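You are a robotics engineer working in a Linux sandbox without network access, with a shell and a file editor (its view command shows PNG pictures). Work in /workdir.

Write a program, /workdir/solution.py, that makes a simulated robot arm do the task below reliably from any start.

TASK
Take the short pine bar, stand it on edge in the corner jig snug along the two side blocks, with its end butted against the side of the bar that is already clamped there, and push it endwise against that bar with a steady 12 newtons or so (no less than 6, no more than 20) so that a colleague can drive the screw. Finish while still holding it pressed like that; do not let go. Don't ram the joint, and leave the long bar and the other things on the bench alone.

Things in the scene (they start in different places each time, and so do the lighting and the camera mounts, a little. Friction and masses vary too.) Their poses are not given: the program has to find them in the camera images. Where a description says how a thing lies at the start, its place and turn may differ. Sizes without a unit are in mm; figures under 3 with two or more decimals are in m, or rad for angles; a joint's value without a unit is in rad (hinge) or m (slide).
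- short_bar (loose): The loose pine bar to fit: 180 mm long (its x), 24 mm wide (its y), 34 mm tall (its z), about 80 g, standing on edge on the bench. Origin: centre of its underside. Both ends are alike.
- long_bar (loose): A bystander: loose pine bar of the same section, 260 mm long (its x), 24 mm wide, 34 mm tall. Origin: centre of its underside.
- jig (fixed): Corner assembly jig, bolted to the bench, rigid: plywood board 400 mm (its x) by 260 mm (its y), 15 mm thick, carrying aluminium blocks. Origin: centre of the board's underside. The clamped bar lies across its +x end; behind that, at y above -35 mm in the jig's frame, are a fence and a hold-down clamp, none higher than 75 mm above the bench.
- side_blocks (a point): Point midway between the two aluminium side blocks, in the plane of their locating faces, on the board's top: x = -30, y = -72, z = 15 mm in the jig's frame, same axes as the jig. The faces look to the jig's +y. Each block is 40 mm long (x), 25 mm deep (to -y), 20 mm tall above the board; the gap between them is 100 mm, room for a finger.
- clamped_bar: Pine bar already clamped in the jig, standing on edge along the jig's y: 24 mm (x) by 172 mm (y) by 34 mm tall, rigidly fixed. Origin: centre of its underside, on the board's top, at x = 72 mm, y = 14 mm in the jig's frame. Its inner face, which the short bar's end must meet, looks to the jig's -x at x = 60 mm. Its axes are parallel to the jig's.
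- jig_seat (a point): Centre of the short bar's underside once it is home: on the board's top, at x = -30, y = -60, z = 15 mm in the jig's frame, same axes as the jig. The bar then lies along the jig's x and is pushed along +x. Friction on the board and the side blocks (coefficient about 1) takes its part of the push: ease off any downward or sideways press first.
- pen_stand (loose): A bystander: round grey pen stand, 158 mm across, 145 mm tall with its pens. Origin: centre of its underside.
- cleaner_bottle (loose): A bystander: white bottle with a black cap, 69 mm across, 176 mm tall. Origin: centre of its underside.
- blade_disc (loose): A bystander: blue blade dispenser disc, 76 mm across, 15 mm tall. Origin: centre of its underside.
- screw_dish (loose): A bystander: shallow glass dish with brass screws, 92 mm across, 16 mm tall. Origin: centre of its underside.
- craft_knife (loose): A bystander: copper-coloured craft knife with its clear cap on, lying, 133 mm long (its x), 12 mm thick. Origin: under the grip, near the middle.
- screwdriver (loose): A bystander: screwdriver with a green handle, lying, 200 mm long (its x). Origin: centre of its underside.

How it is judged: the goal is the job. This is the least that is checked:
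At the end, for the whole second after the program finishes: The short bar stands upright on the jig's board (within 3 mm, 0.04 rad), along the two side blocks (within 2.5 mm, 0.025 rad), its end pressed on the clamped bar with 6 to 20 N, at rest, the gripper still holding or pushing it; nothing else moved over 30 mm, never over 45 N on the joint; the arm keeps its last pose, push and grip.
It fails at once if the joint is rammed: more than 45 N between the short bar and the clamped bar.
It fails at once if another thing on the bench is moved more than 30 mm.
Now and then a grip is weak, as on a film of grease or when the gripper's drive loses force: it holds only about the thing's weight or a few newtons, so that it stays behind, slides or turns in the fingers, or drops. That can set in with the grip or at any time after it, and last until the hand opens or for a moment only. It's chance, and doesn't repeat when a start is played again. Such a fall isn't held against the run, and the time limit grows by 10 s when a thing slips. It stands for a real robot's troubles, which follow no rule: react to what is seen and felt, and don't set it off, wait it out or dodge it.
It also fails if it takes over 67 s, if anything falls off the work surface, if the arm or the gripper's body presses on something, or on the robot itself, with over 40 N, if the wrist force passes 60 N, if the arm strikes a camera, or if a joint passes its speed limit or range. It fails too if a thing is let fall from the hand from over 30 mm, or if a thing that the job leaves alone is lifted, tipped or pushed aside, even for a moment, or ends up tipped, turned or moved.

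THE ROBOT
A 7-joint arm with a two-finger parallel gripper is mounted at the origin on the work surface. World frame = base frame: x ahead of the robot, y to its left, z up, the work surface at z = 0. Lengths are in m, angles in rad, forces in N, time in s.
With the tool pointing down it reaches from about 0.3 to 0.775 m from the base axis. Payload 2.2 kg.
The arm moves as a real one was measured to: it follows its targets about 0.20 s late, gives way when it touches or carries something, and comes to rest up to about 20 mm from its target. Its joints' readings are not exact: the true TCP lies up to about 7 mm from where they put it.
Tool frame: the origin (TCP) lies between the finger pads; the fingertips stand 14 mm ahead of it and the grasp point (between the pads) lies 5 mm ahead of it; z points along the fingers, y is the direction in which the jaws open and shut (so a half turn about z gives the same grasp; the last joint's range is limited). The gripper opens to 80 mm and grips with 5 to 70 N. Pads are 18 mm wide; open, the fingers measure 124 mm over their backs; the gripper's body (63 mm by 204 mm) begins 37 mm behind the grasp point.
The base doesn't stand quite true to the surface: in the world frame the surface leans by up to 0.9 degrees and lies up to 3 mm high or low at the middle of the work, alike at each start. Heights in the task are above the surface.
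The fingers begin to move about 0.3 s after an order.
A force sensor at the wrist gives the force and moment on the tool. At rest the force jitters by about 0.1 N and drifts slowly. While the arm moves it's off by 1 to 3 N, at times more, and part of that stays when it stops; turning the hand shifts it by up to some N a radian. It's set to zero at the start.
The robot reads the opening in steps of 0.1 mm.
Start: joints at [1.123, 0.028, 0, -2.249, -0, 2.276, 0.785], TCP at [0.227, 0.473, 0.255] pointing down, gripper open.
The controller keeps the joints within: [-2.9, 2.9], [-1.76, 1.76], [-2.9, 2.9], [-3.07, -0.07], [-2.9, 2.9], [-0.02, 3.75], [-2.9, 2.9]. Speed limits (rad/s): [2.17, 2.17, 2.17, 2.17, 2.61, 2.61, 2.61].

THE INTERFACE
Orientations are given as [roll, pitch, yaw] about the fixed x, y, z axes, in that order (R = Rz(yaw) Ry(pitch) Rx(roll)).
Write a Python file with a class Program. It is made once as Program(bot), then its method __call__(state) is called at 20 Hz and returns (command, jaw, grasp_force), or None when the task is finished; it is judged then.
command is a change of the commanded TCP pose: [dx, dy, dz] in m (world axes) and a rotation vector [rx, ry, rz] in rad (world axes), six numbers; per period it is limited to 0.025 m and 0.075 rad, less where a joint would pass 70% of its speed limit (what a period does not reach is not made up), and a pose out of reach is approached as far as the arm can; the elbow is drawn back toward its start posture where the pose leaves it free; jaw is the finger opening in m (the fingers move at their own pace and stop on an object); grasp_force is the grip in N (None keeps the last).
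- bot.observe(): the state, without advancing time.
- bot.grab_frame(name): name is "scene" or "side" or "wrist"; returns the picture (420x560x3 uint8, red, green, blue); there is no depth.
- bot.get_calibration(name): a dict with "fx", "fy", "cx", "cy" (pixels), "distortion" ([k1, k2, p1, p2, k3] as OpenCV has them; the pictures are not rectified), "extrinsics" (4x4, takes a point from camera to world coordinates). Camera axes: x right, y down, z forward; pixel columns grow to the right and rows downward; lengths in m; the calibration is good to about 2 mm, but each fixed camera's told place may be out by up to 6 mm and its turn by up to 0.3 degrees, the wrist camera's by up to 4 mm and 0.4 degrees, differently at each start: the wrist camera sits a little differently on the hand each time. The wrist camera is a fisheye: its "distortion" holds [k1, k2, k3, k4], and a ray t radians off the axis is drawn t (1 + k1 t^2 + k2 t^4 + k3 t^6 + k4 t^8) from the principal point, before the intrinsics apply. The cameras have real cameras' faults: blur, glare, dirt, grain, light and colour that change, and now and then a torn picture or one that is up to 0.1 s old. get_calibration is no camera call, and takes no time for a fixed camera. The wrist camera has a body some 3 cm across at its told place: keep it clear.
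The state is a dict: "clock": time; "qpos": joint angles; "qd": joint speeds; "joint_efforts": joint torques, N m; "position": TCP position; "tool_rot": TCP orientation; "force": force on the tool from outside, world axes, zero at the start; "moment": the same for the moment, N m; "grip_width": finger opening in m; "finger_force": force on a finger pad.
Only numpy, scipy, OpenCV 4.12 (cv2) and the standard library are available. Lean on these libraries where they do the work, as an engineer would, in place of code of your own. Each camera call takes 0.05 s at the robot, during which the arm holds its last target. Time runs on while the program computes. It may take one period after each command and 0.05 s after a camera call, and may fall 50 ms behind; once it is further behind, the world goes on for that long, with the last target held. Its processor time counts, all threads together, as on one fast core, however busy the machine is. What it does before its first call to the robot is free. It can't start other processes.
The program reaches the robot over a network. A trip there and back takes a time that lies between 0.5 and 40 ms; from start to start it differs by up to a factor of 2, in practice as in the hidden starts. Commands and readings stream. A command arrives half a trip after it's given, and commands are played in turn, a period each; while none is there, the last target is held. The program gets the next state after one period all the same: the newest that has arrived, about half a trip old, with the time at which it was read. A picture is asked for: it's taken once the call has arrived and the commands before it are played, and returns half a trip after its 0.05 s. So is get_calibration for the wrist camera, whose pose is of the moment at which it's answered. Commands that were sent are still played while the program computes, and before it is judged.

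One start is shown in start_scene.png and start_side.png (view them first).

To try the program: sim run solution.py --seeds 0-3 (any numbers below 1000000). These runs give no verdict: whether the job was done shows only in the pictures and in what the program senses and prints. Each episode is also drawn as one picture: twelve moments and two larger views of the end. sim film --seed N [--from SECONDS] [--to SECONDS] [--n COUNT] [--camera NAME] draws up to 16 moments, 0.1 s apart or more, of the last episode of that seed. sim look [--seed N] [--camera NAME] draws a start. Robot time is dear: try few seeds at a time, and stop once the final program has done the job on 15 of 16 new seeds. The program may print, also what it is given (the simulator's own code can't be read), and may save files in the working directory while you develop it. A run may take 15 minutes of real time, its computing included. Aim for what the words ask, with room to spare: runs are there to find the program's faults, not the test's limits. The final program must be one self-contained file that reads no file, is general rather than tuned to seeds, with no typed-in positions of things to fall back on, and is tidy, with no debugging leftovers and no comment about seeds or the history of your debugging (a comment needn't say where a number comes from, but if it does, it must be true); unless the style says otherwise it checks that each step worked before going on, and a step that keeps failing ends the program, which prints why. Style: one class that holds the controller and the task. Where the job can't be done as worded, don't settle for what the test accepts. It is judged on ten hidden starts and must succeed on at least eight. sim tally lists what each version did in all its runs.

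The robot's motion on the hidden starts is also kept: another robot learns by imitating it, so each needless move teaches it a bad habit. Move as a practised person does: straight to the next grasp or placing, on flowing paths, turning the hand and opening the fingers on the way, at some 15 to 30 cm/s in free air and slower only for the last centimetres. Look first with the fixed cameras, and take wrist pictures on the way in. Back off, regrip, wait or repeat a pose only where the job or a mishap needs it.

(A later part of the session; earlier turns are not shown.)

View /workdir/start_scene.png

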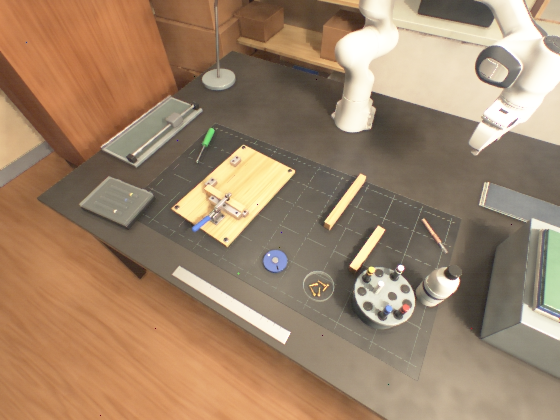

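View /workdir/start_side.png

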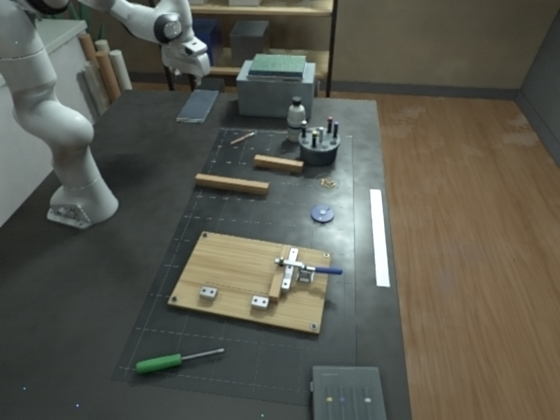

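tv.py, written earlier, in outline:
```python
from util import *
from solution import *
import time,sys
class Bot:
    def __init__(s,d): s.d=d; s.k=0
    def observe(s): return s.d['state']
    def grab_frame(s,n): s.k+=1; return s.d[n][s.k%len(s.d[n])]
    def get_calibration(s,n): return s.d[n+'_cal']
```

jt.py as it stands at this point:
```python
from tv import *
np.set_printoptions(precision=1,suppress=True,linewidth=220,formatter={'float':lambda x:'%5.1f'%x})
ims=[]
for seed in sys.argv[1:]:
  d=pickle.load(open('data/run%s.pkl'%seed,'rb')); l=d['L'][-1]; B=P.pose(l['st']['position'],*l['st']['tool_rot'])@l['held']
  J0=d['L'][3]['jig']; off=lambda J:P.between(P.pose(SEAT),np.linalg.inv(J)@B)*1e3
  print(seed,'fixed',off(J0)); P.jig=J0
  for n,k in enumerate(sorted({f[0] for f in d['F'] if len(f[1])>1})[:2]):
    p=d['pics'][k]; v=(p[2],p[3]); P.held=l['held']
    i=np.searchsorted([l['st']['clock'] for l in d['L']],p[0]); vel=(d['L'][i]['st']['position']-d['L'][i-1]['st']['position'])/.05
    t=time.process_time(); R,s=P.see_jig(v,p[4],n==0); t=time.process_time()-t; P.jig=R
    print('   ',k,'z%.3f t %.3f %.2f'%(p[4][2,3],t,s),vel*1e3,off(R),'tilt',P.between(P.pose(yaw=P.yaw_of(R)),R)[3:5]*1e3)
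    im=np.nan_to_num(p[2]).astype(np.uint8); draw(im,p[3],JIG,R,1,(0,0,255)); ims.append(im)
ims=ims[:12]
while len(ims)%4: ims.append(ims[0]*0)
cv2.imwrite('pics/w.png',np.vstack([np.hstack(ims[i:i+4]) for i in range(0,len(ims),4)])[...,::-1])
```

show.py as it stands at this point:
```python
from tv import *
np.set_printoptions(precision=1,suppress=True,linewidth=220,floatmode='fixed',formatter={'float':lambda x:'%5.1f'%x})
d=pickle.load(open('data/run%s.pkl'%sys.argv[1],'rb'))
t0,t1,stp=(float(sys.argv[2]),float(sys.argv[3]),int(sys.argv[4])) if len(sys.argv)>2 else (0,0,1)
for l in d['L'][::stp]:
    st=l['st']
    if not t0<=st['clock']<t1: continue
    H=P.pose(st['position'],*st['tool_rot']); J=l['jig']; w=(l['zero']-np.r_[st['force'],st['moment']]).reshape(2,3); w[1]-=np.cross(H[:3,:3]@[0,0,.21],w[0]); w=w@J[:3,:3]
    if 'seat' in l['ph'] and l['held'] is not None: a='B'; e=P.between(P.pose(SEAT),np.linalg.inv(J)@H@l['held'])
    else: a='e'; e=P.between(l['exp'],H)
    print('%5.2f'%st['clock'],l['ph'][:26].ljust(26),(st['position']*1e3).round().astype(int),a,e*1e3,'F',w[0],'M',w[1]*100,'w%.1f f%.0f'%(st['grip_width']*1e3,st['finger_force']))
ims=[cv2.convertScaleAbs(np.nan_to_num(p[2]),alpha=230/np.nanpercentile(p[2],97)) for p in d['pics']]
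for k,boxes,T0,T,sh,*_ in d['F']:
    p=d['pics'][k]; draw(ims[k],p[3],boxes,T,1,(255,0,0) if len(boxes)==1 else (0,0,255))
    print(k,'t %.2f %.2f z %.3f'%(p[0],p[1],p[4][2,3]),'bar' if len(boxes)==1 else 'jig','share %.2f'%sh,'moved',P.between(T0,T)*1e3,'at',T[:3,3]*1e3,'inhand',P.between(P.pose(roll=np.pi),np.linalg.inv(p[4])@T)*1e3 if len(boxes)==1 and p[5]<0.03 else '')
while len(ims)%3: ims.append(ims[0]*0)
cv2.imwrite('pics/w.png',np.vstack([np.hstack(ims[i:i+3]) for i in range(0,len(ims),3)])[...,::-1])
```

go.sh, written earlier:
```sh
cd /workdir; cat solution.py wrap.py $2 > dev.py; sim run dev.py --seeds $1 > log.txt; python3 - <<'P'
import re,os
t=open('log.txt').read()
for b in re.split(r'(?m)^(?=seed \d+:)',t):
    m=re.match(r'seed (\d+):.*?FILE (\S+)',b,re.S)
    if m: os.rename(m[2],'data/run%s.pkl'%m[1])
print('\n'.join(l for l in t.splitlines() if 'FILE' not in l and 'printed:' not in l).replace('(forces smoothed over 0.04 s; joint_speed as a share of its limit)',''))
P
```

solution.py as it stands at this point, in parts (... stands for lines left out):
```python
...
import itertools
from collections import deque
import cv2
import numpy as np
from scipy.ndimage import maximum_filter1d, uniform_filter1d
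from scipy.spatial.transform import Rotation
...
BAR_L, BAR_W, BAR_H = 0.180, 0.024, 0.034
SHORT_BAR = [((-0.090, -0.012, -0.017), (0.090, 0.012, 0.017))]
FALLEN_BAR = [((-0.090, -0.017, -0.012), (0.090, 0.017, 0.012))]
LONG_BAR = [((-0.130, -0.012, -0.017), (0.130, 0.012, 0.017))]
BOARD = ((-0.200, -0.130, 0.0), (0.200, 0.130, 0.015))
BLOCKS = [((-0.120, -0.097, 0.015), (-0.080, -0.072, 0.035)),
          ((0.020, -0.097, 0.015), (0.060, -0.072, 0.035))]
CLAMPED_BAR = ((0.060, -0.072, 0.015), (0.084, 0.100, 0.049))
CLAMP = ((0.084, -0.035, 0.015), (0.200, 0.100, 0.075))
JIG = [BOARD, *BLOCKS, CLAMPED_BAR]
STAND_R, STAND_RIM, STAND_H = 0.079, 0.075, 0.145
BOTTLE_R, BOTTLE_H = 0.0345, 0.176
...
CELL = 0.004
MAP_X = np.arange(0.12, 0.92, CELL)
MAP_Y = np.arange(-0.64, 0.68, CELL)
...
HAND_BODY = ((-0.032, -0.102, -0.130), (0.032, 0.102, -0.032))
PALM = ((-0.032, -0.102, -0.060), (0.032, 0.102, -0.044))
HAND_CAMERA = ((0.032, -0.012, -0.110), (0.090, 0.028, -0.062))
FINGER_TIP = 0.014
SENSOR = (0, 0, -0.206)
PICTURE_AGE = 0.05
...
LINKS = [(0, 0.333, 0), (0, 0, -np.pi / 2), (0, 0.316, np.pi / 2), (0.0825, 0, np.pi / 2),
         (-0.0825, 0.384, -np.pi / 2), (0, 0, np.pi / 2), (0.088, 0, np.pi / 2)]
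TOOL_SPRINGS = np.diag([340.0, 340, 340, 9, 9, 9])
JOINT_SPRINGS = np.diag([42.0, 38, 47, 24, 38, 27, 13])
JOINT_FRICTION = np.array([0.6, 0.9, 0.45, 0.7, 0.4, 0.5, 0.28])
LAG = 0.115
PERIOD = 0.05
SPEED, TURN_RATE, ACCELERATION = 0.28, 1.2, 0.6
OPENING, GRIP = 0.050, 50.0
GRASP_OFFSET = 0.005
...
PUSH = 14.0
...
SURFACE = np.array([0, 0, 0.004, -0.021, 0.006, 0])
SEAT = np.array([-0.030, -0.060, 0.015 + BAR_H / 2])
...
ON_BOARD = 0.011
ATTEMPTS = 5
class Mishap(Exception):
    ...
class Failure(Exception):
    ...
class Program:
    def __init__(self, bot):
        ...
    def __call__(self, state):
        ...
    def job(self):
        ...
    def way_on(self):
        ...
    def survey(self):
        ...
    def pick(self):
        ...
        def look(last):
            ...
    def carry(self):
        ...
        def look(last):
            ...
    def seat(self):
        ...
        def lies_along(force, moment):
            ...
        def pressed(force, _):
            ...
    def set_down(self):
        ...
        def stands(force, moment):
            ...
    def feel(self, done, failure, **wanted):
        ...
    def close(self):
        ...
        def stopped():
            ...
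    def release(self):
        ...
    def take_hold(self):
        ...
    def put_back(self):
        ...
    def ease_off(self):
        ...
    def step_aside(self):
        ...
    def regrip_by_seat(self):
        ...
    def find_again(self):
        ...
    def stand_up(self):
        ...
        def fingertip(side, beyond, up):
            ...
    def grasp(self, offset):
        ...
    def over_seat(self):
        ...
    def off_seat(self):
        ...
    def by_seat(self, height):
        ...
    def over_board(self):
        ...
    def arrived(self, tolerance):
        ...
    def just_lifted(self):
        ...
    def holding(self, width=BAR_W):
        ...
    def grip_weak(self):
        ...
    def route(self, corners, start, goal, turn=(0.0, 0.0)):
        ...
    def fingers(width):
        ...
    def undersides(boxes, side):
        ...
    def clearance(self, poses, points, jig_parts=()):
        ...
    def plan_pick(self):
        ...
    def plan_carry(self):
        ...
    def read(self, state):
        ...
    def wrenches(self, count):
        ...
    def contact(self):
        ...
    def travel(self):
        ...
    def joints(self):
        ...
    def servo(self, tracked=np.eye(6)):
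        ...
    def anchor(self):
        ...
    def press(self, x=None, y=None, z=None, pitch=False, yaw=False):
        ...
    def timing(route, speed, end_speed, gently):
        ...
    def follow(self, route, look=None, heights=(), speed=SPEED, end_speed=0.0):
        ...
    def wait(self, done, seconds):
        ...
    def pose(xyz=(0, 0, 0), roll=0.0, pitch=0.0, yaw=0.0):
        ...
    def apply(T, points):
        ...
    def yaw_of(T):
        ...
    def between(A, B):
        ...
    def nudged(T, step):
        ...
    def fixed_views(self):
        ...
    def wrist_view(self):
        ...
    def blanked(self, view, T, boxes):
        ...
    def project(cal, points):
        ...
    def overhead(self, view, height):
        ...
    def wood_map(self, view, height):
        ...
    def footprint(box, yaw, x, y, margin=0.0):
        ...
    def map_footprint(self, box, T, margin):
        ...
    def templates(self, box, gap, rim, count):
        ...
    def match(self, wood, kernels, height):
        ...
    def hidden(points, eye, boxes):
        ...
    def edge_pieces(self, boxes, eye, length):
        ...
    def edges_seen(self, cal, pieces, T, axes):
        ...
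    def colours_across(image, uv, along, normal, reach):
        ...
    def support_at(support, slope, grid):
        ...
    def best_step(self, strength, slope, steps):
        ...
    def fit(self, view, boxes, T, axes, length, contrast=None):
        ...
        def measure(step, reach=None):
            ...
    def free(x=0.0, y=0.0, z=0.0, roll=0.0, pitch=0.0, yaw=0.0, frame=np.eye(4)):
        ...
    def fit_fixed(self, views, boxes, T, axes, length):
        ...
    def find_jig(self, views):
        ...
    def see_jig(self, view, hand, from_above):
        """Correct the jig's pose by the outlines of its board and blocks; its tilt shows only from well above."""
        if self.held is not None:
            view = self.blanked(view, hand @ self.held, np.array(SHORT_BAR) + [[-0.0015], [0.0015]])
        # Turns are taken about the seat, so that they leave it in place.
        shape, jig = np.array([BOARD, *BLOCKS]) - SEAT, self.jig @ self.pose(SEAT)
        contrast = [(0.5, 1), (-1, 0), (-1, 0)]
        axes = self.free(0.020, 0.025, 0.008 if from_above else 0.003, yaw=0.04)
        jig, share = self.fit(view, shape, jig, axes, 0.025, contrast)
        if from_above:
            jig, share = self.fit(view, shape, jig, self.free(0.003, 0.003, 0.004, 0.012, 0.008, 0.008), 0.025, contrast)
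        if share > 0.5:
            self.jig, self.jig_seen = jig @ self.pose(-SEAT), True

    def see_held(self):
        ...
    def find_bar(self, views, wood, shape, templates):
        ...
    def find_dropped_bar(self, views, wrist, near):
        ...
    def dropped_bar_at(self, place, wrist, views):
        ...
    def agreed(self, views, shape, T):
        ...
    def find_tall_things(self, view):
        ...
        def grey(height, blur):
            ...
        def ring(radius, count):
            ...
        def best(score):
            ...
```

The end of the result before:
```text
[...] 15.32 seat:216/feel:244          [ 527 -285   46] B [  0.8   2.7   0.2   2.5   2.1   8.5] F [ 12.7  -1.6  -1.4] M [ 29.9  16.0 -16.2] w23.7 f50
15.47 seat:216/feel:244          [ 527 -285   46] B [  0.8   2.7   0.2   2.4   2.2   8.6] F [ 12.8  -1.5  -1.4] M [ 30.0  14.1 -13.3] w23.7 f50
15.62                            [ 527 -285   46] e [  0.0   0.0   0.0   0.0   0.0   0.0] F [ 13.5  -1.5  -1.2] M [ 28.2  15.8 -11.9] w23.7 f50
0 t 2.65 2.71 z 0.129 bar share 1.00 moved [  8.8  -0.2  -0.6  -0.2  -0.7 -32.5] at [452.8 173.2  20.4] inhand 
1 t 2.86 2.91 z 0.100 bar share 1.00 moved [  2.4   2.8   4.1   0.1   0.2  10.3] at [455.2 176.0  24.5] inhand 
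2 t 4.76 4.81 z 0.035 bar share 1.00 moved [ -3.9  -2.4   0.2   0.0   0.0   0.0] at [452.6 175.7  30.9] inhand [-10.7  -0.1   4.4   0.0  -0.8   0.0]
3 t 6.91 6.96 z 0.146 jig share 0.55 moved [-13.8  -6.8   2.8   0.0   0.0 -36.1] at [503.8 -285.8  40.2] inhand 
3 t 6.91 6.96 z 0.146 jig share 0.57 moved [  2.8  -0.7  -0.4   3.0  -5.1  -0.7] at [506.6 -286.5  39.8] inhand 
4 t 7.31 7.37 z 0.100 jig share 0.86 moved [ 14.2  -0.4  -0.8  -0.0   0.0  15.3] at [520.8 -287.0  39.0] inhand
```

```bash
cd /workdir && cat > jv.py <<'P'
from tv import *
rows=[]
for sd in sys.argv[1:]:
    d=pickle.load(open('data/run%s.pkl'%sd,'rb')); ims=[]
    ks=sorted({f[0] for f in d['F'] if len(f[1])>1})[-2:]
    for k in ks:
        p=d['pics'][k]; im=cv2.convertScaleAbs(np.nan_to_num(p[2]),alpha=230/np.nanpercentile(p[2],97)); im=cv2.resize(im,None,fx=1.6,fy=1.6)
        fs=[f for f in d['F'] if f[0]==k]
        draw(im,p[3],fs[0][1],fs[0][2],1.6,(255,0,0)); draw(im,p[3],fs[-1][1],fs[-1][3],1.6,(0,0,255)); ims.append(im)
    rows.append(np.hstack(ims))
cv2.imwrite('pics/x.png',np.vstack(rows)[...,::-1])
P
python3 jv.py 17 18
```

View /workdir/pics/x.png

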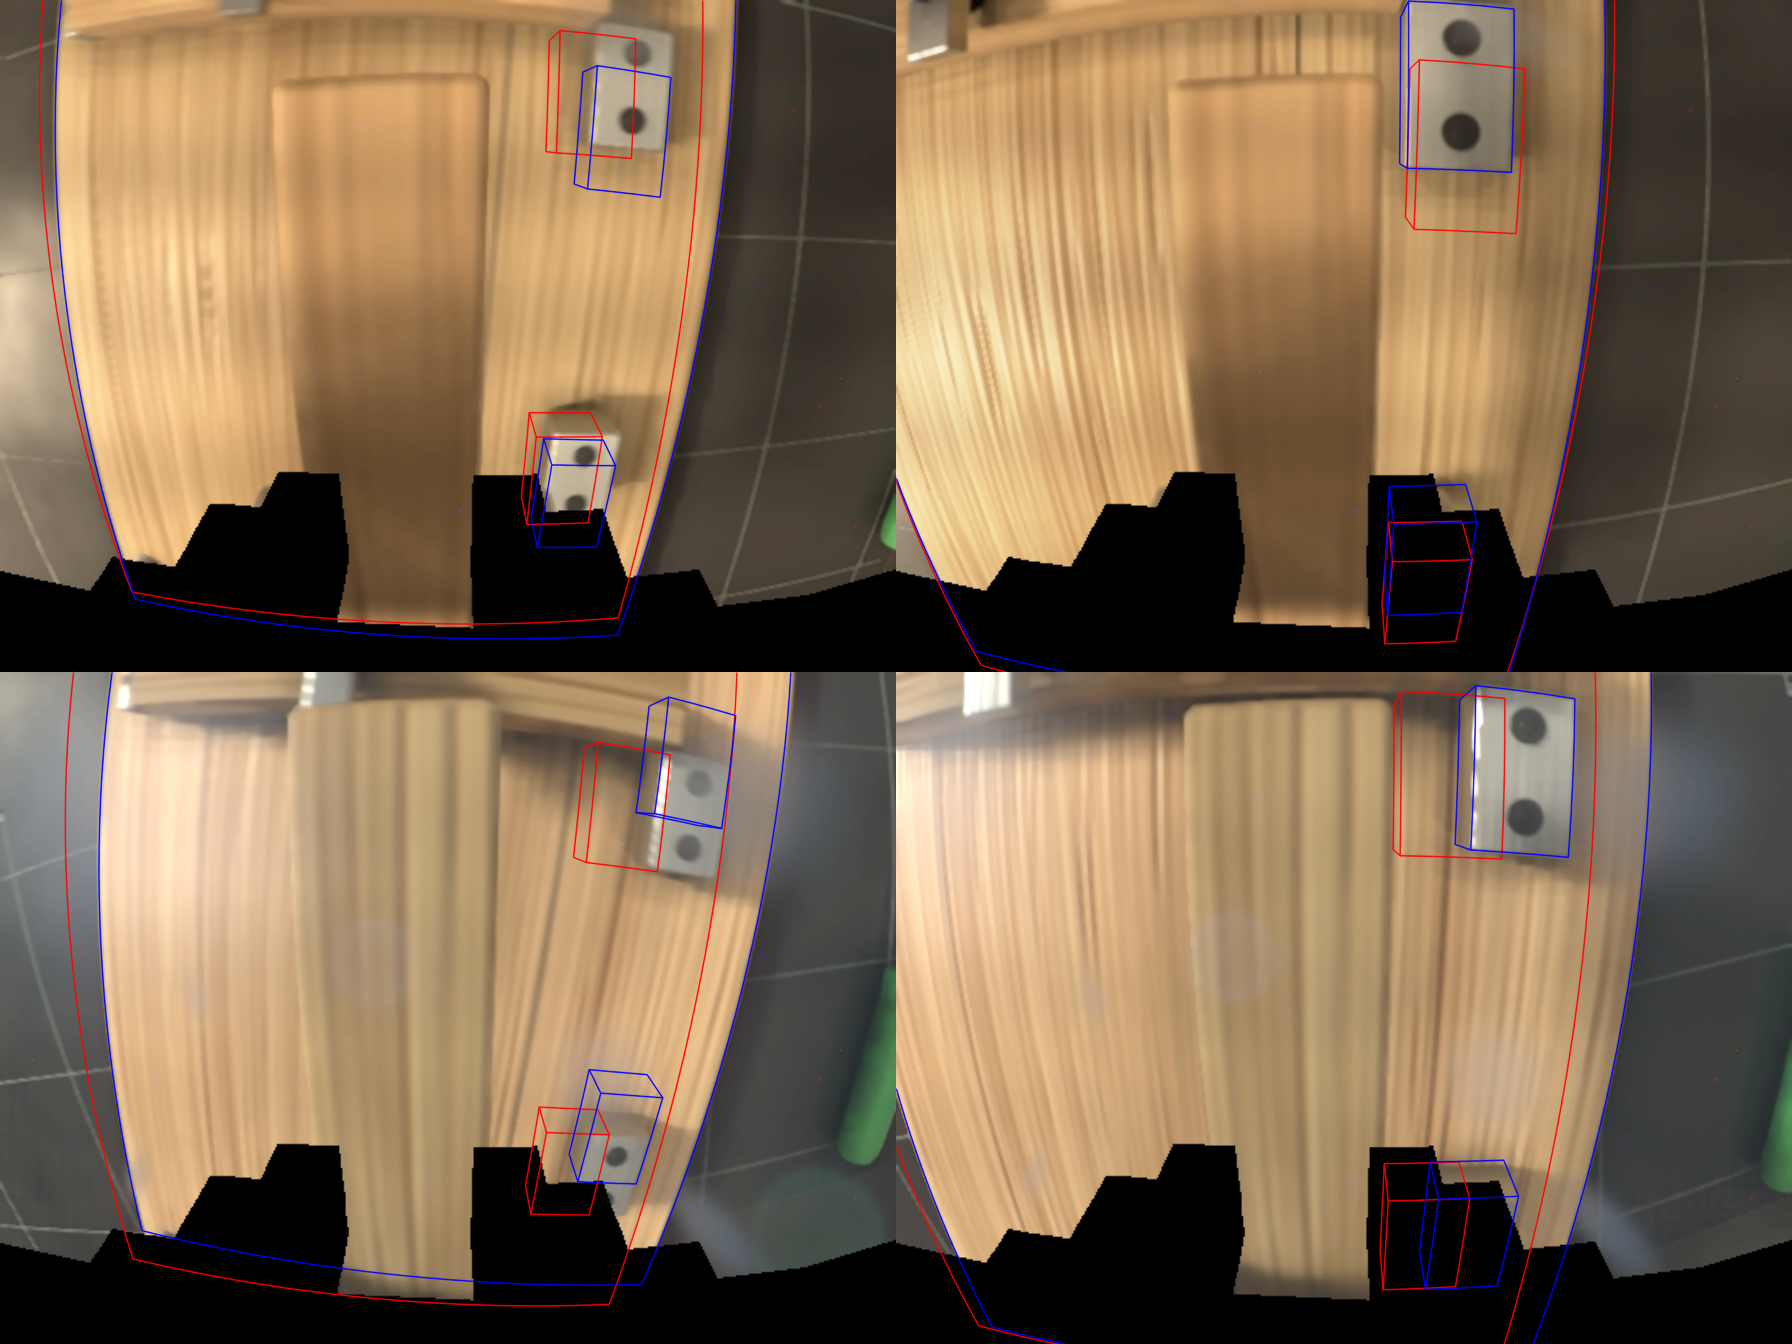

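```bash
cd /workdir && cp solution.py sol_a.py && python3 - <<'P'
s=open('solution.py').read()
a='''        axes = self.free(0.020, 0.025, 0.008 if from_above else 0.003, yaw=0.04)
        jig, share = self.fit(view, shape, jig, axes, 0.025, contrast)
        if from_above:
            jig, share = self.fit(view, shape, jig, self.free(0.003, 0.003, 0.004, 0.012, 0.008, 0.008), 0.025, contrast)
'''
b='''        # The blocks' ends, which fix the lengthwise place, are found only once the sideways place is right.
        stages = [(0.010, 0.025, 0.008 if from_above else 0.003, 0, 0, 0.04), (0.020, 0.003, 0, 0, 0, 0.010)]
        if from_above:
            stages.append((0.003, 0.003, 0.004, 0.012, 0.008, 0.008))
        for spans in stages:
            jig, share = self.fit(view, shape, jig, self.free(*spans, jig), 0.025, contrast)
'''
assert a in s
open('solution.py','w').write(s.replace(a,b))
P
cat > jt.py <<'P'
from tv import *
import sol_a,glob
np.set_printoptions(precision=1,suppress=True,linewidth=220,formatter={'float':lambda x:'%5.1f'%x})
Q=sol_a.Program(Bot(load(0)))
rng=np.random.default_rng(0); bad=np.zeros((2,2),int); rej=bad.copy(); n=0
for f in sorted(glob.glob('data/run*.pkl')):
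    d=pickle.load(open(f,'rb'))
    if d['L'][-1]['held'] is None: continue
    ks=sorted({x[0] for x in d['F'] if len(x[1])>1})[-2:]
    if len(ks)<2: continue
    held=d['L'][-1]['held']; truth=d['L'][-1]['jig']; J0=d['L'][0]['jig']
    for i,k in enumerate(ks):
        p=d['pics'][k]; out=[]
        hl=[l for l in d['L'] if l['st']['clock']<=p[0]][-1]['held']
        for j,X in enumerate((Q,P)):
            res=[]
            for t in range(8):
                X.held=hl; X.jig_seen=False
                X.jig=X.nudged(J0@X.pose(SEAT),np.r_[rng.normal(0,.004,2),0,0,0,rng.normal(0,.006)]*(t>0))@X.pose(-SEAT)
                t0=time.process_time(); X.see_jig((p[2],p[3]),p[4],i==0); t0=time.process_time()-t0
                e=(np.linalg.inv(truth@X.pose(SEAT))@X.jig@X.pose(SEAT))[:3,3]*1e3
                res.append('-' if not X.jig_seen else 'X' if abs(e[0])>6 or abs(e[1])>9-5*i else '.')
                if t==0: e0=e
            bad[i,j]+=res.count('X'); rej[i,j]+=res.count('-')
            out+=[''.join(res),e0,'%.3f'%t0]
        print(f,i,*out)
print(bad,rej)
P
python3 jt.py
```

```text
data/run0.pkl 0 ........ [  1.0  -0.7   1.5] 0.020 ........ [  1.0  -0.8   1.4] 0.031
data/run0.pkl 1 ..-..... [ -0.0  -0.6  -1.4] 0.020 ........ [ -0.0  -0.6  -1.4] 0.023
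Traceback (most recent call last):
  File "/workdir/jt.py", line 20, in <module>
    t0=time.process_time(); X.see_jig((p[2],p[3]),p[4],i==0); t0=time.process_time()-t0
                            ~~~~~~~~~^^^^^^^^^^^^^^^^^^^^^^^
  File "/workdir/sol_a.py", line 854, in see_jig
    view = self.blanked(view, hand @ self.held, np.array(SHORT_BAR) + [[-0.0015], [0.0015]])
  File "/workdir/sol_a.py", line 647, in blanked
    image[mask > 0] = np.nan
    ~~~~~^^^^^^^^^^
ValueError: cannot convert float NaN to integer
```

```bash
cd /workdir && sed -i 's/X.see_jig((p\[2\],p\[3\])/X.see_jig((p[2].astype(np.float32),p[3])/' jt.py && python3 jt.py
```

```text
data/run0.pkl 0 ........ [  1.0  -0.7   1.5] 0.018 ........ [  1.0  -0.8   1.4] 0.034
data/run0.pkl 1 ..-..... [ -0.0  -0.6  -1.4] 0.014 ........ [ -0.0  -0.6  -1.4] 0.025
data/run1.pkl 0 -------- [  2.4   3.6  -3.7] 0.128 -------- [  2.4   3.6  -3.7] 0.142
data/run1.pkl 1 -------- [  2.4   3.6  -3.7] 0.019 -------- [  2.4   3.6  -3.7] 0.027
data/run10.pkl 0 ..-...X. [  0.6  -1.3   0.3] 0.032 ........ [  0.6  -1.4   0.2] 0.066
data/run10.pkl 1 ..X..X-. [  1.8   0.1  -0.4] 0.017 ........ [  0.1   0.2  -0.1] 0.017
data/run17.pkl 0 X.X..... [-14.2  -1.0   0.8] 0.040 ........ [  0.9  -1.1   1.1] 0.057
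data/run17.pkl 1 ......X. [ -0.0   0.0  -0.3] 0.013 ........ [ -0.0  -0.0  -0.4] 0.028
data/run18.pkl 0 --XX-..- [ -2.6  15.7  -2.5] 0.019 ........ [ -0.6  -2.5   0.4] 0.032
data/run18.pkl 1 .-..X..X [  0.0  -0.0   0.0] 0.016 ........ [  0.0  -0.0   0.0] 0.026
data/run19.pkl 0 ......X. [  1.7  -1.5   0.3] 0.022 ........ [  1.7  -1.6   0.2] 0.032
data/run19.pkl 1 ....X... [ -0.1  -0.1  -0.3] 0.016 ........ [  0.0  -0.1  -0.4] 0.022
data/run2.pkl 0 --...--- [  2.4  15.4  -3.9] 0.111 ........ [  0.2   0.2  -1.8] 0.111
data/run2.pkl 1 -------- [  2.4  15.4  -3.9] 0.012 -------- [  2.4  15.4  -3.9] 0.028
data/run3.pkl 0 -------. [  3.6   8.9  -5.7] 0.098 -------. [  3.6   8.9  -5.7] 0.136
data/run3.pkl 1 -------- [  3.6   8.9  -5.7] 0.013 -------- [  3.6   8.9  -5.7] 0.020
data/run4.pkl 0 ------.- [-10.0   5.3   1.6] 0.079 -----.-- [-10.0   5.3   1.6] 0.112
data/run4.pkl 1 -------- [-10.0   5.3   1.6] 0.011 -..-.--- [-10.0   5.3   1.6] 0.034
data/run5.pkl 0 XXXXX-X- [ -0.1 -12.6  -4.9] 0.048 XXXXXXXX [ -0.0 -12.9  -4.7] 0.065
data/run5.pkl 1 .X...... [  0.0  -0.0   0.2] 0.018 ........ [  0.1   0.0   0.3] 0.027
data/run6.pkl 0 ..XX.X.X [ -0.7  -1.3  -0.4] 0.048 ........ [ -0.7  -1.3  -0.4] 0.058
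data/run6.pkl 1 ......-. [ -0.7  -2.4  -5.9] 0.016 ........ [ -0.7  -2.3  -5.8] 0.028
data/run7.pkl 0 X-X.XX-- [-16.0   1.5  -1.0] 0.111 ........ [ -0.2   1.7  -0.9] 0.172
data/run7.pkl 1 -------- [-10.7   7.9  -2.4] 0.016 -------- [-10.7   7.9  -2.4] 0.026
data/run8.pkl 0 .----.-- [ -0.1   0.5  -0.8] 0.083 -....-.. [ -0.9   4.9  -1.5] 0.127
data/run8.pkl 1 -------- [ -0.9   4.9  -1.5] 0.017 -------- [ -0.9   4.9  -1.5] 0.028
data/run9.pkl 0 ---.-... [ -5.0  14.0  -2.9] 0.028 ........ [ -1.1  -0.1   1.7] 0.056
data/run9.pkl 1 ....-.-- [  0.4  -0.3  -0.8] 0.014 ........ [  0.4  -0.3  -0.9] 0.024
[[20  8]
 [ 7  0]] [[47 24]
 [55 45]]
```

```bash
cd /workdir && sed -i 's/-0.011,0/-0.017,0/' inj_b.py; bash go.sh 18 inj_b.py; bash go.sh 13 drop2.py; python3 show.py 18 8 16 4; python3 show.py 13 15.5 30 5
```

```text
seed 18: ran (40.56 s, 1.42 s of it while the program computed)
  peaks : {'wrist_N': 13.51, 'joint_speed': 0.32}
    At 8.5 s: the bar has come to stand too high.
    At 12.2 s: the fingers did not close on the bar.
    At 23.8 s: the bar has not met the side blocks.
    At 27.3 s: the fingers did not close on the bar.
    At 39.2 s: the bar has not met the side blocks.
    Stopped: the bar is not home after 5 attempts
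    end F,M [ 1.7 -0.4 -5.9] [  4.  -18.5  -2. ] bar-seat [ -8.1 -11.7  16.2  -1.4   3.9  -4.1]
seed 18 drawn, picture: /workdir/pics/film_47_18.png
1 run
seed 13: ran (23.41 s, 0.95 s of it while the program computed)
  peaks : {'wrist_N': 15.32, 'joint_speed': 0.24}
    drop 1 5.85
    At 6.2 s: the bar has slipped out of the hand.
    found [ 0.481 -0.103  0.032] fallen 0.94
    The bar is home, pressed with 13.9 N.
    end F,M [13.8 -2.1 -2. ] [-16.8   6.2  -9.7] bar-seat [-1.8  0.6 -2.   3.9  4.9 14.8]
seed 13 drawn, picture: /workdir/pics/film_48_13.png
1 run
 8.22 carry:186                  [ 432 -347   81] e [ -3.5   3.0   3.3  -2.0   4.0  -4.5] F [  1.1   0.4   0.9] M [-10.4  20.8  -0.9] w23.8 f50
 8.42 carry:186                  [ 436 -345   69] e [ -0.2   5.1   2.7  -0.6   1.5  -1.0] F [  0.5  -0.5  -1.4] M [  4.1   7.4   0.9] w23.8 f50
 8.62 step_aside:291/ease_off:28 [ 439 -347   69] e [  0.8  -0.9   0.0   2.3  -4.9  -1.5] F [  1.1  -0.9  -8.3] M [  0.5 -24.5  -2.8] w23.8 f50
 8.82 step_aside:291/ease_off:28 [ 439 -348   69] e [  0.8  -1.2   0.1  -0.0  -0.7   2.6] F [ -1.0  -0.1  -2.9] M [  1.4 -21.3   3.3] w23.8 f50
 9.02 step_aside:291/ease_off:28 [ 439 -347   69] e [  0.9  -1.1   0.1  -3.7   3.4   3.4] F [  0.1   0.4  -4.2] M [ -4.1 -11.0   1.9] w23.8 f50
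 9.22 step_aside:291/ease_off:28 [ 439 -347   69] e [  0.9  -1.0   0.1  -4.2   4.9   4.0] F [ -0.9   0.6  -1.7] M [ -6.4 -10.4   0.7] w23.8 f50
 9.42 step_aside:295/follow:577  [ 439 -347   69] e [  0.0   0.0  -0.1   0.0   0.0   0.0] F [ -0.4   0.3  -1.0] M [ -2.6  -8.7  -2.7] w23.8 f50
 9.62 step_aside:295/follow:577  [ 439 -348   69] e [  0.4  -1.6  -2.5   5.6  -5.1  -1.5] F [ -0.2  -0.3  -0.0] M [  4.3  -6.7  -0.8] w23.8 f50
 9.82 step_aside:296/wait:584    [ 439 -346   72] e [  2.1  -4.7  -1.3  -1.8  -1.7  -1.1] F [ -0.6  -0.4   0.3] M [ 10.1 -11.5  -0.2] w23.8 f50
10.02 step_aside:296/wait:584    [ 438 -339   74] e [  1.4   0.1  -0.5  -1.2   1.0  -0.4] F [ -0.8  -0.5  -0.1] M [  6.7 -17.5  -2.1] w23.8 f50
10.22 step_aside:297/set_down:22 [ 437 -336   74] e [  0.8   1.9  -0.4  -1.2   1.8   0.3] F [ -0.4  -0.1  -0.0] M [ -0.1  -9.0  -0.8] w23.8 f50
10.42 step_aside:297/set_down:22 [ 436 -337   72] e [ -0.3   1.5  -2.5   5.1   0.6  -3.0] F [ -0.2   0.2  -0.5] M [ -5.1  -3.2  -0.5] w23.8 f50
10.62 step_aside:297/set_down:22 [ 434 -338   68] e [ -1.8   0.3  -6.9  10.2  -3.8  -8.6] F [  0.4  -1.1  -3.9] M [ 16.4  12.5  -2.0] w23.8 f50
10.82 step_aside:299/regrip_by_s [ 435 -339   68] B [-12.2  -0.0  21.5   5.3  -7.9  -0.5] F [  0.5  -0.6  -2.8] M [  6.6  11.2   1.8] w23.8 f50
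11.02 step_aside:299/regrip_by_s [ 435 -339   68] B [-11.6   0.3  21.7   0.8  -6.7   0.0] F [ -0.2  -0.3  -1.9] M [  2.9  -2.6  -1.8] w23.8 f50
11.22 step_aside:299/regrip_by_s [ 436 -338   68] B [-11.2   1.0  21.8   2.1  -7.5  -5.7] F [ -0.2   0.1  -1.6] M [  0.3  -2.7   0.1] w23.8 f50
11.42 step_aside:299/regrip_by_s [ 436 -339   68] e [  0.0  -0.1   0.1   2.0  -0.7  -1.0] F [ -0.1  -0.1  -0.7] M [ -0.4   3.0  -2.3] w23.8 f50
11.62 step_aside:299/regrip_by_s [ 436 -339   68] e [ -0.1  -0.3   0.1   5.9  -3.4  -3.6] F [ -0.1   0.1  -0.7] M [  0.5   0.3  -0.9] w23.8 f50
11.82 step_aside:299/regrip_by_s [ 436 -339   68] e [ -0.1  -0.3   0.7   3.8  -1.7   2.8] F [ -0.3  -0.4  -0.4] M [  2.2  -4.5  -1.6] w34.5 f0
12.02 step_aside:299/regrip_by_s [ 436 -339   67] e [ -0.3   0.3   7.7   2.2   0.1   7.3] F [ -0.4  -0.2  -1.4] M [ -1.7  -5.4  -2.1] w49.4 f0
12.22 find_again:320/follow:577  [ 436 -336   57] e [ -0.1   3.9   6.2   1.1   3.0   4.0] F [  0.1  -0.5   0.7] M [ -3.8   5.6   1.1] w50.0 f1
12.42 find_again:320/follow:577  [ 434 -335   49] e [ -1.6   5.1  -7.2   3.3   9.9   4.1] F [  1.3   0.2   1.2] M [  6.6  18.0  -1.1] w50.0 f0
12.62 find_again:320/follow:577  [ 436 -338   60] e [  0.7   2.7 -22.5  -4.7   4.4   7.6] F [  0.8   1.4   2.8] M [ -4.3  10.9  -0.9] w50.0 f0
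12.82 find_again:320/follow:577  [ 439 -341  101] e [  3.6  -0.5 -26.9  -7.0   2.3   8.1] F [ -0.7   2.5   2.3] M [-21.5 -20.0   0.4] w50.0 f0
13.02 find_again:320/follow:577  [ 440 -342  161] e [  4.5  -2.1 -13.1  -6.5  -2.8   6.2] F [  2.1   2.4   0.0] M [-17.4  41.2  -0.8] w50.0 f0
13.22 find_again:320/follow:577  [ 439 -342  206] e [  2.8  -1.3   2.9  -5.8  -8.0   5.1] F [ -0.4   0.5  -0.6] M [ 22.3 -15.5  -0.2] w50.0 f0
13.42 find_again:321/wait:584    [ 437 -342  222] e [  1.7  -1.3   6.6  -5.6  -8.7   3.8] F [  0.7   1.3   0.1] M [  6.3   5.2  -1.1] w50.0 f0
14.47 pick:166/follow:577        [ 436 -341  216] e [ -0.1  -2.3  -0.7  -0.7   1.7  -0.4] F [  0.4   1.6   0.7] M [  0.0   2.6   0.2] w50.0 f0
14.67 pick:166/follow:577        [ 437 -338  212] e [ -1.7  -4.0   5.1   2.0   3.2  -0.4] F [  1.1   1.6   1.1] M [  3.3  18.7   0.6] w50.0 f0
14.87 pick:166/follow:577        [ 440 -327  192] e [ -1.2  -1.0  12.7   2.7   0.8   0.2] F [  0.7   0.5  -1.2] M [ 20.4  11.2  -0.6] w50.0 f0
15.07 pick:166/follow:577        [ 440 -320  152] e [ -2.2   2.2   8.2   2.3   2.0   0.0] F [ -0.5   1.7  -0.1] M [ -8.0 -14.8  -0.5] w50.0 f0
15.38 pick:166/follow:577        [ 439 -318  103] e [ -4.7   0.9  -0.4   3.4   6.0  -2.0] F [  0.6   2.4   1.6] M [-19.0   9.5  -1.7] w50.0 f0
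15.57 pick:166/follow:577        [ 439 -317   87] e [ -5.0   1.3   2.0   2.9   4.4  -2.0] F [ -0.2   1.4   1.1] M [  0.8  -8.8  -0.8] w50.0 f0
15.78 pick:166/follow:577        [ 440 -317   71] e [ -3.7   1.4   2.9   3.2   4.3  -2.3] F [  0.1   0.8   2.1] M [ 12.7  -1.9   0.1] w50.0 f0
15.97 pick:166/follow:577        [ 442 -317   56] e [ -2.5   0.7   1.3   2.9   4.6  -2.9] F [  0.6   1.7   0.7] M [ -5.7   8.9  -0.6] w50.0 f0
0 t 2.95 3.01 z 0.123 bar share 1.00 moved [  6.2 -13.2   2.3  -0.1  -0.5 -22.6] at [613.4 195.2  23.3] inhand 
1 t 3.11 3.16 z 0.097 bar share 1.00 moved [ -0.7   0.5   2.2   0.0   0.1   3.2] at [612.7 195.7  25.6] inhand 
2 t 5.06 5.11 z 0.037 bar share 1.00 moved [  1.5   0.7  -0.5   0.0   0.0   0.0] at [617.0 197.0  30.7] inhand [ -4.9   1.5   6.0   0.0   3.2   0.0]
3 t 7.51 7.57 z 0.148 jig share 0.78 moved [ -3.0 -18.0   3.3  -0.2  -0.8 -38.6] at [439.4 -345.6  40.6] inhand 
3 t 7.51 7.57 z 0.148 jig share 0.76 moved [  0.1  -0.0   0.0  -0.0  -0.0  -1.5] at [439.4 -345.6  40.6] inhand 
3 t 7.51 7.57 z 0.148 jig share 0.84 moved [  0.0   0.0   0.2  -2.3  -3.5  -0.7] at [439.5 -345.6  40.9] inhand 
4 t 8.02 8.07 z 0.101 jig share 1.00 moved [  1.7   2.6  -0.6   0.0   0.3  12.3] at [441.1 -343.0  40.2] inhand 
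4 t 8.02 8.07 z 0.101 jig share 1.00 moved [ -0.0  -0.0   0.0   0.0   0.0   0.4] at [441.1 -343.0  40.2] inhand 
5 t 13.52 13.88 z 0.217 jig share 0.89 moved [ -0.2  -3.1  -0.3   0.0   0.1   6.1] at [440.9 -346.2  39.9] inhand 
5 t 13.52 13.88 z 0.217 jig share 0.93 moved [ -0.0  -0.0   0.0   0.0   0.0   0.2] at [440.9 -346.2  39.9] inhand 
5 t 13.52 13.88 z 0.217 jig share 0.93 moved [ -0.1  -0.0   0.0   0.2  -4.6   0.4] at [440.8 -346.2  40.0] inhand 
5 t 13.52 13.88 z 0.217 bar share 0.69 moved [  1.6  -1.0  -1.8  -0.0  -0.0  -0.8] at [438.5 -319.1  32.5] inhand 
6 t 15.12 15.18 z 0.141 bar share 0.92 moved [  0.2   2.0  -4.1   0.0   0.1   3.3] at [438.7 -317.2  28.4] inhand 
7 t 15.28 15.32 z 0.115 bar share 0.92 moved [  0.5   0.7   1.3   0.0   0.0   0.4] at [439.2 -316.5  29.7] inhand 
8 t 23.23 23.27 z 0.102 jig share 0.00 moved [  0.0   0.0   0.0   0.0   0.0   0.0] at [440.8 -346.2  40.0] inhand 
8 t 23.23 23.27 z 0.102 jig share 0.00 moved [  0.0   0.0   0.0   0.0   0.0   0.0] at [440.8 -346.2  40.0] inhand 
9 t 28.68 29.05 z 0.217 jig share 0.82 moved [  0.1  -0.2  -0.1   0.0  -0.0  -0.0] at [440.9 -346.4  39.9] inhand 
9 t 28.68 29.05 z 0.217 jig share 0.82 moved [  0.0  -0.0   0.0  -0.0   0.0   0.0] at [441.0 -346.4  39.9] inhand 
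9 t 28.68 29.05 z 0.217 jig share 0.82 moved [ -0.1   0.1   0.2  -1.8  -1.8  -0.0] at [440.8 -346.3  40.1] inhand 
9 t 28.68 29.05 z 0.217 bar share 0.78 moved [  2.8  -0.3  -0.2  -0.1  -0.2 -10.9] at [439.3 -325.3  34.5] inhand 
10 t 30.25 30.30 z 0.142 bar share 0.92 moved [  8.1  -0.6  -2.5   0.0   0.2   8.3] at [447.4 -325.9  32.0] inhand 
11 t 30.40 30.45 z 0.116 bar share 0.83 moved [ -7.8   2.8  -1.1  -0.0  -0.0  -2.0] at [439.6 -323.1  30.8] inhand 
12 t 38.55 38.61 z 0.105 jig share 0.00 moved [  0.0   0.0   0.0   0.0   0.0   0.0] at [440.8 -346.3  40.1] inhand 
12 t 38.55 38.61 z 0.105 jig share 0.00 moved [  0.0   0.0   0.0   0.0   0.0   0.0] at [440.8 -346.3  40.1] inhand 
15.65 pick:169/stand_up:358/foll [478 -74  41] e [ -1.9   0.3  -7.2   1.0   5.7   1.4] F [ -0.2   0.2   0.7] M [ -6.4  -2.8   0.2] w50.0 f0
15.90 pick:169/stand_up:358/foll [481 -72  45] e [ -0.9   0.1   0.3   0.8  -2.3   1.1] F [ -0.3  -0.4  -0.1] M [  6.6  -7.7   1.5] w50.0 f0
16.15 pick:169/stand_up:359/clos [484 -72  42] e [ -0.7  -0.2   1.1   1.1  -0.6  -0.4] F [ -1.0  -0.1   0.2] M [ -0.5 -18.8  -0.4] w50.0 f0
16.40 pick:169/stand_up:359/clos [484 -72  39] e [ -0.4  -0.4  -0.4   1.3   1.9  -0.8] F [ -0.2  -0.3   0.2] M [  5.0  -3.2  -0.0] w43.8 f0
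16.65 carry:186                  [485 -71  39] e [ -0.2  -0.1  -0.5   1.4   1.5  -0.9] F [ -0.4  -0.5   0.2] M [  6.0  -8.5   1.0] w23.7 f50
16.90 carry:186                  [485 -71  40] e [  0.2  -0.1  -9.1   1.1   0.6  -0.2] F [ -0.4   0.2   0.7] M [ -3.0  -7.1  -0.2] w23.7 f50
17.15 carry:186                  [489 -71  62] e [  3.5   1.7 -20.3   0.7   4.1  11.0] F [  1.1   0.1   1.4] M [ -2.8  25.1   0.4] w23.7 f50
17.40 carry:186                  [493 -80 109] e [  6.3  10.5  -3.1   0.1  -1.3  18.8] F [ -1.6  -0.4  -0.7] M [  0.9 -31.6  -1.2] w23.7 f50
17.65 carry:186                  [ 491 -119  127] e [  0.6   9.9   8.6  -5.3  -3.9   9.4] F [  0.9   0.0  -0.8] M [  6.6  22.4   0.4] w23.7 f50
17.90 carry:186                  [ 489 -159  114] e [ -4.8  -4.7  12.2  -6.1   2.7  -6.5] F [  0.5   1.8  -0.4] M [-30.2  13.0  -0.2] w23.7 f50
18.21 carry:186                  [ 489 -164   81] e [ -3.8  -3.5   2.5  -5.7   9.3  -2.3] F [ -0.6  -0.5   1.5] M [  3.1  -9.5   0.6] w23.7 f50
18.46 carry:186                  [ 490 -157   64] e [ -2.7   2.2   1.2  -3.5   6.5   5.5] F [ -0.0  -0.7   0.0] M [ 11.3  -2.6  -0.7] w23.7 f50
18.71 seat:212/set_down:227/feel [ 491 -157   52] B [ -8.4   8.6   9.9  -3.9   5.1   4.9] F [  0.2   0.5   0.2] M [ -9.8   3.7  -0.2] w23.7 f50
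18.96 seat:212/set_down:227/feel [ 492 -159   45] B [ -7.0   7.3   2.6  -2.3   5.4   2.0] F [  0.2   1.3  -0.1] M [-25.2   5.3  -0.4] w23.7 f50
19.21 seat:212/set_down:227/feel [ 493 -160   40] B [ -6.2   6.8  -2.2  -0.6   4.7   0.2] F [ -0.3   0.6  -1.8] M [ -3.7  -2.4  -5.5] w23.7 f50
19.46 seat:215/feel:244          [ 493 -160   40] B [ -5.9   6.7  -2.3   0.4   3.9  -0.7] F [  0.9  -0.0  -3.1] M [-12.0   0.4  -1.6] w23.7 f50
19.71 seat:215/feel:244          [ 492 -164   40] B [ -5.9   2.3  -2.0   0.4   2.9  -4.5] F [ -0.0  -0.8  -0.8] M [-33.1   5.3 -20.2] w23.7 f50
19.96 seat:215/feel:244          [ 492 -165   40] B [ -6.1   1.1  -2.1   3.1   2.6   5.8] F [  0.8  -3.8  -2.2] M [  0.7   5.2 -26.5] w23.7 f50
20.21 seat:216/feel:244          [ 492 -166   40] B [ -6.1   0.5  -2.1   3.1   2.5  13.6] F [  0.8  -4.8  -2.2] M [-11.4   1.4 -10.5] w23.7 f50
20.46 seat:216/feel:244          [ 493 -166   40] B [ -5.1   0.5  -2.3   3.3   4.5  14.0] F [  2.5  -3.8  -3.7] M [ -7.5  -8.0  -8.0] w23.7 f50
20.71 seat:216/feel:244          [ 496 -166   40] B [ -2.1   0.7  -2.2   3.9   9.3  14.0] F [  5.9  -0.6  -3.1] M [-13.3  18.4 -10.4] w23.7 f50
20.96 seat:216/feel:244          [ 496 -166   40] B [ -2.1   0.6  -2.2   5.7  10.3  13.9] F [  9.4  -2.0  -5.2] M [ -3.0  21.0 -12.4] w23.7 f50
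21.21 seat:216/feel:244          [ 496 -166   40] B [ -1.9   0.6  -2.1   7.5   9.7  13.5] F [ 11.6  -2.0  -3.8] M [ -3.9  22.5 -17.3] w23.7 f50
21.46 seat:216/feel:244          [ 496 -166   40] B [ -1.9   0.6  -2.1   6.3   6.4  14.9] F [ 12.1  -2.4  -2.4] M [-10.3  13.5  -3.5] w23.7 f50
21.71 seat:216/feel:244          [ 496 -166   40] B [ -1.8   0.6  -2.0   4.5   5.2  14.9] F [ 12.7  -1.9  -2.0] M [-16.5   9.5  -4.6] w23.7 f50
21.96 seat:216/feel:244          [ 496 -166   40] B [ -1.8   0.7  -2.0   4.0   5.2  15.1] F [ 13.5  -2.1  -2.2] M [-15.0   6.5  -3.7] w23.7 f50
0 t 2.54 2.60 z 0.125 bar share 0.92 moved [ 14.6  -2.3   1.6  -0.1  -0.5 -21.6] at [490.7 248.1  22.6] inhand 
1 t 2.70 2.75 z 0.100 bar share 1.00 moved [ -2.5  -2.3   1.4   0.0   0.2   8.2] at [488.2 245.8  24.0] inhand 
2 t 4.65 4.70 z 0.035 bar share 1.00 moved [  2.0  -1.7   0.2   0.0   0.0   0.0] at [491.6 245.2  30.2] inhand [ -7.0   2.6   4.7  -0.0  -3.8   0.0]
3 t 7.25 7.62 z 0.219 jig share 0.66 moved [  9.8 -13.4   0.8  -0.2  -0.7 -32.2] at [494.4 -173.0  38.2] inhand 
3 t 7.25 7.62 z 0.219 jig share 0.69 moved [  0.3  -0.1  -0.0  -0.0  -0.0  -0.4] at [494.7 -173.1  38.2] inhand 
3 t 7.25 7.62 z 0.219 jig share 0.67 moved [ -0.0   0.1   0.3   1.4  -2.6   0.7] at [494.7 -173.0  38.5] inhand 
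3 t 7.25 7.62 z 0.219 bar share 0.94 moved [ -1.1   0.4   0.1  -0.0  -0.1  -5.6] at [481.1 -103.1  32.3] inhand 
4 t 8.85 8.90 z 0.146 bar share 0.94 moved [ -2.1   2.0  -0.3   0.0   0.0   1.8] at [479.0 -101.1  32.0] inhand 
5 t 9.00 9.05 z 0.119 bar share 0.94 moved [ -0.2   0.7  -0.1   0.0   0.1   2.5] at [478.8 -100.4  31.9] inhand 
6 t 18.00 18.06 z 0.102 jig share 0.92 moved [ -2.2   3.9  -0.7   0.0   0.1   4.3] at [492.4 -169.1  37.8] inhand 
6 t 18.00 18.06 z 0.102 jig share 0.92 moved [ -0.0   0.0  -0.0   0.0   0.0   0.1] at [492.4 -169.0  37.8] inhand
```

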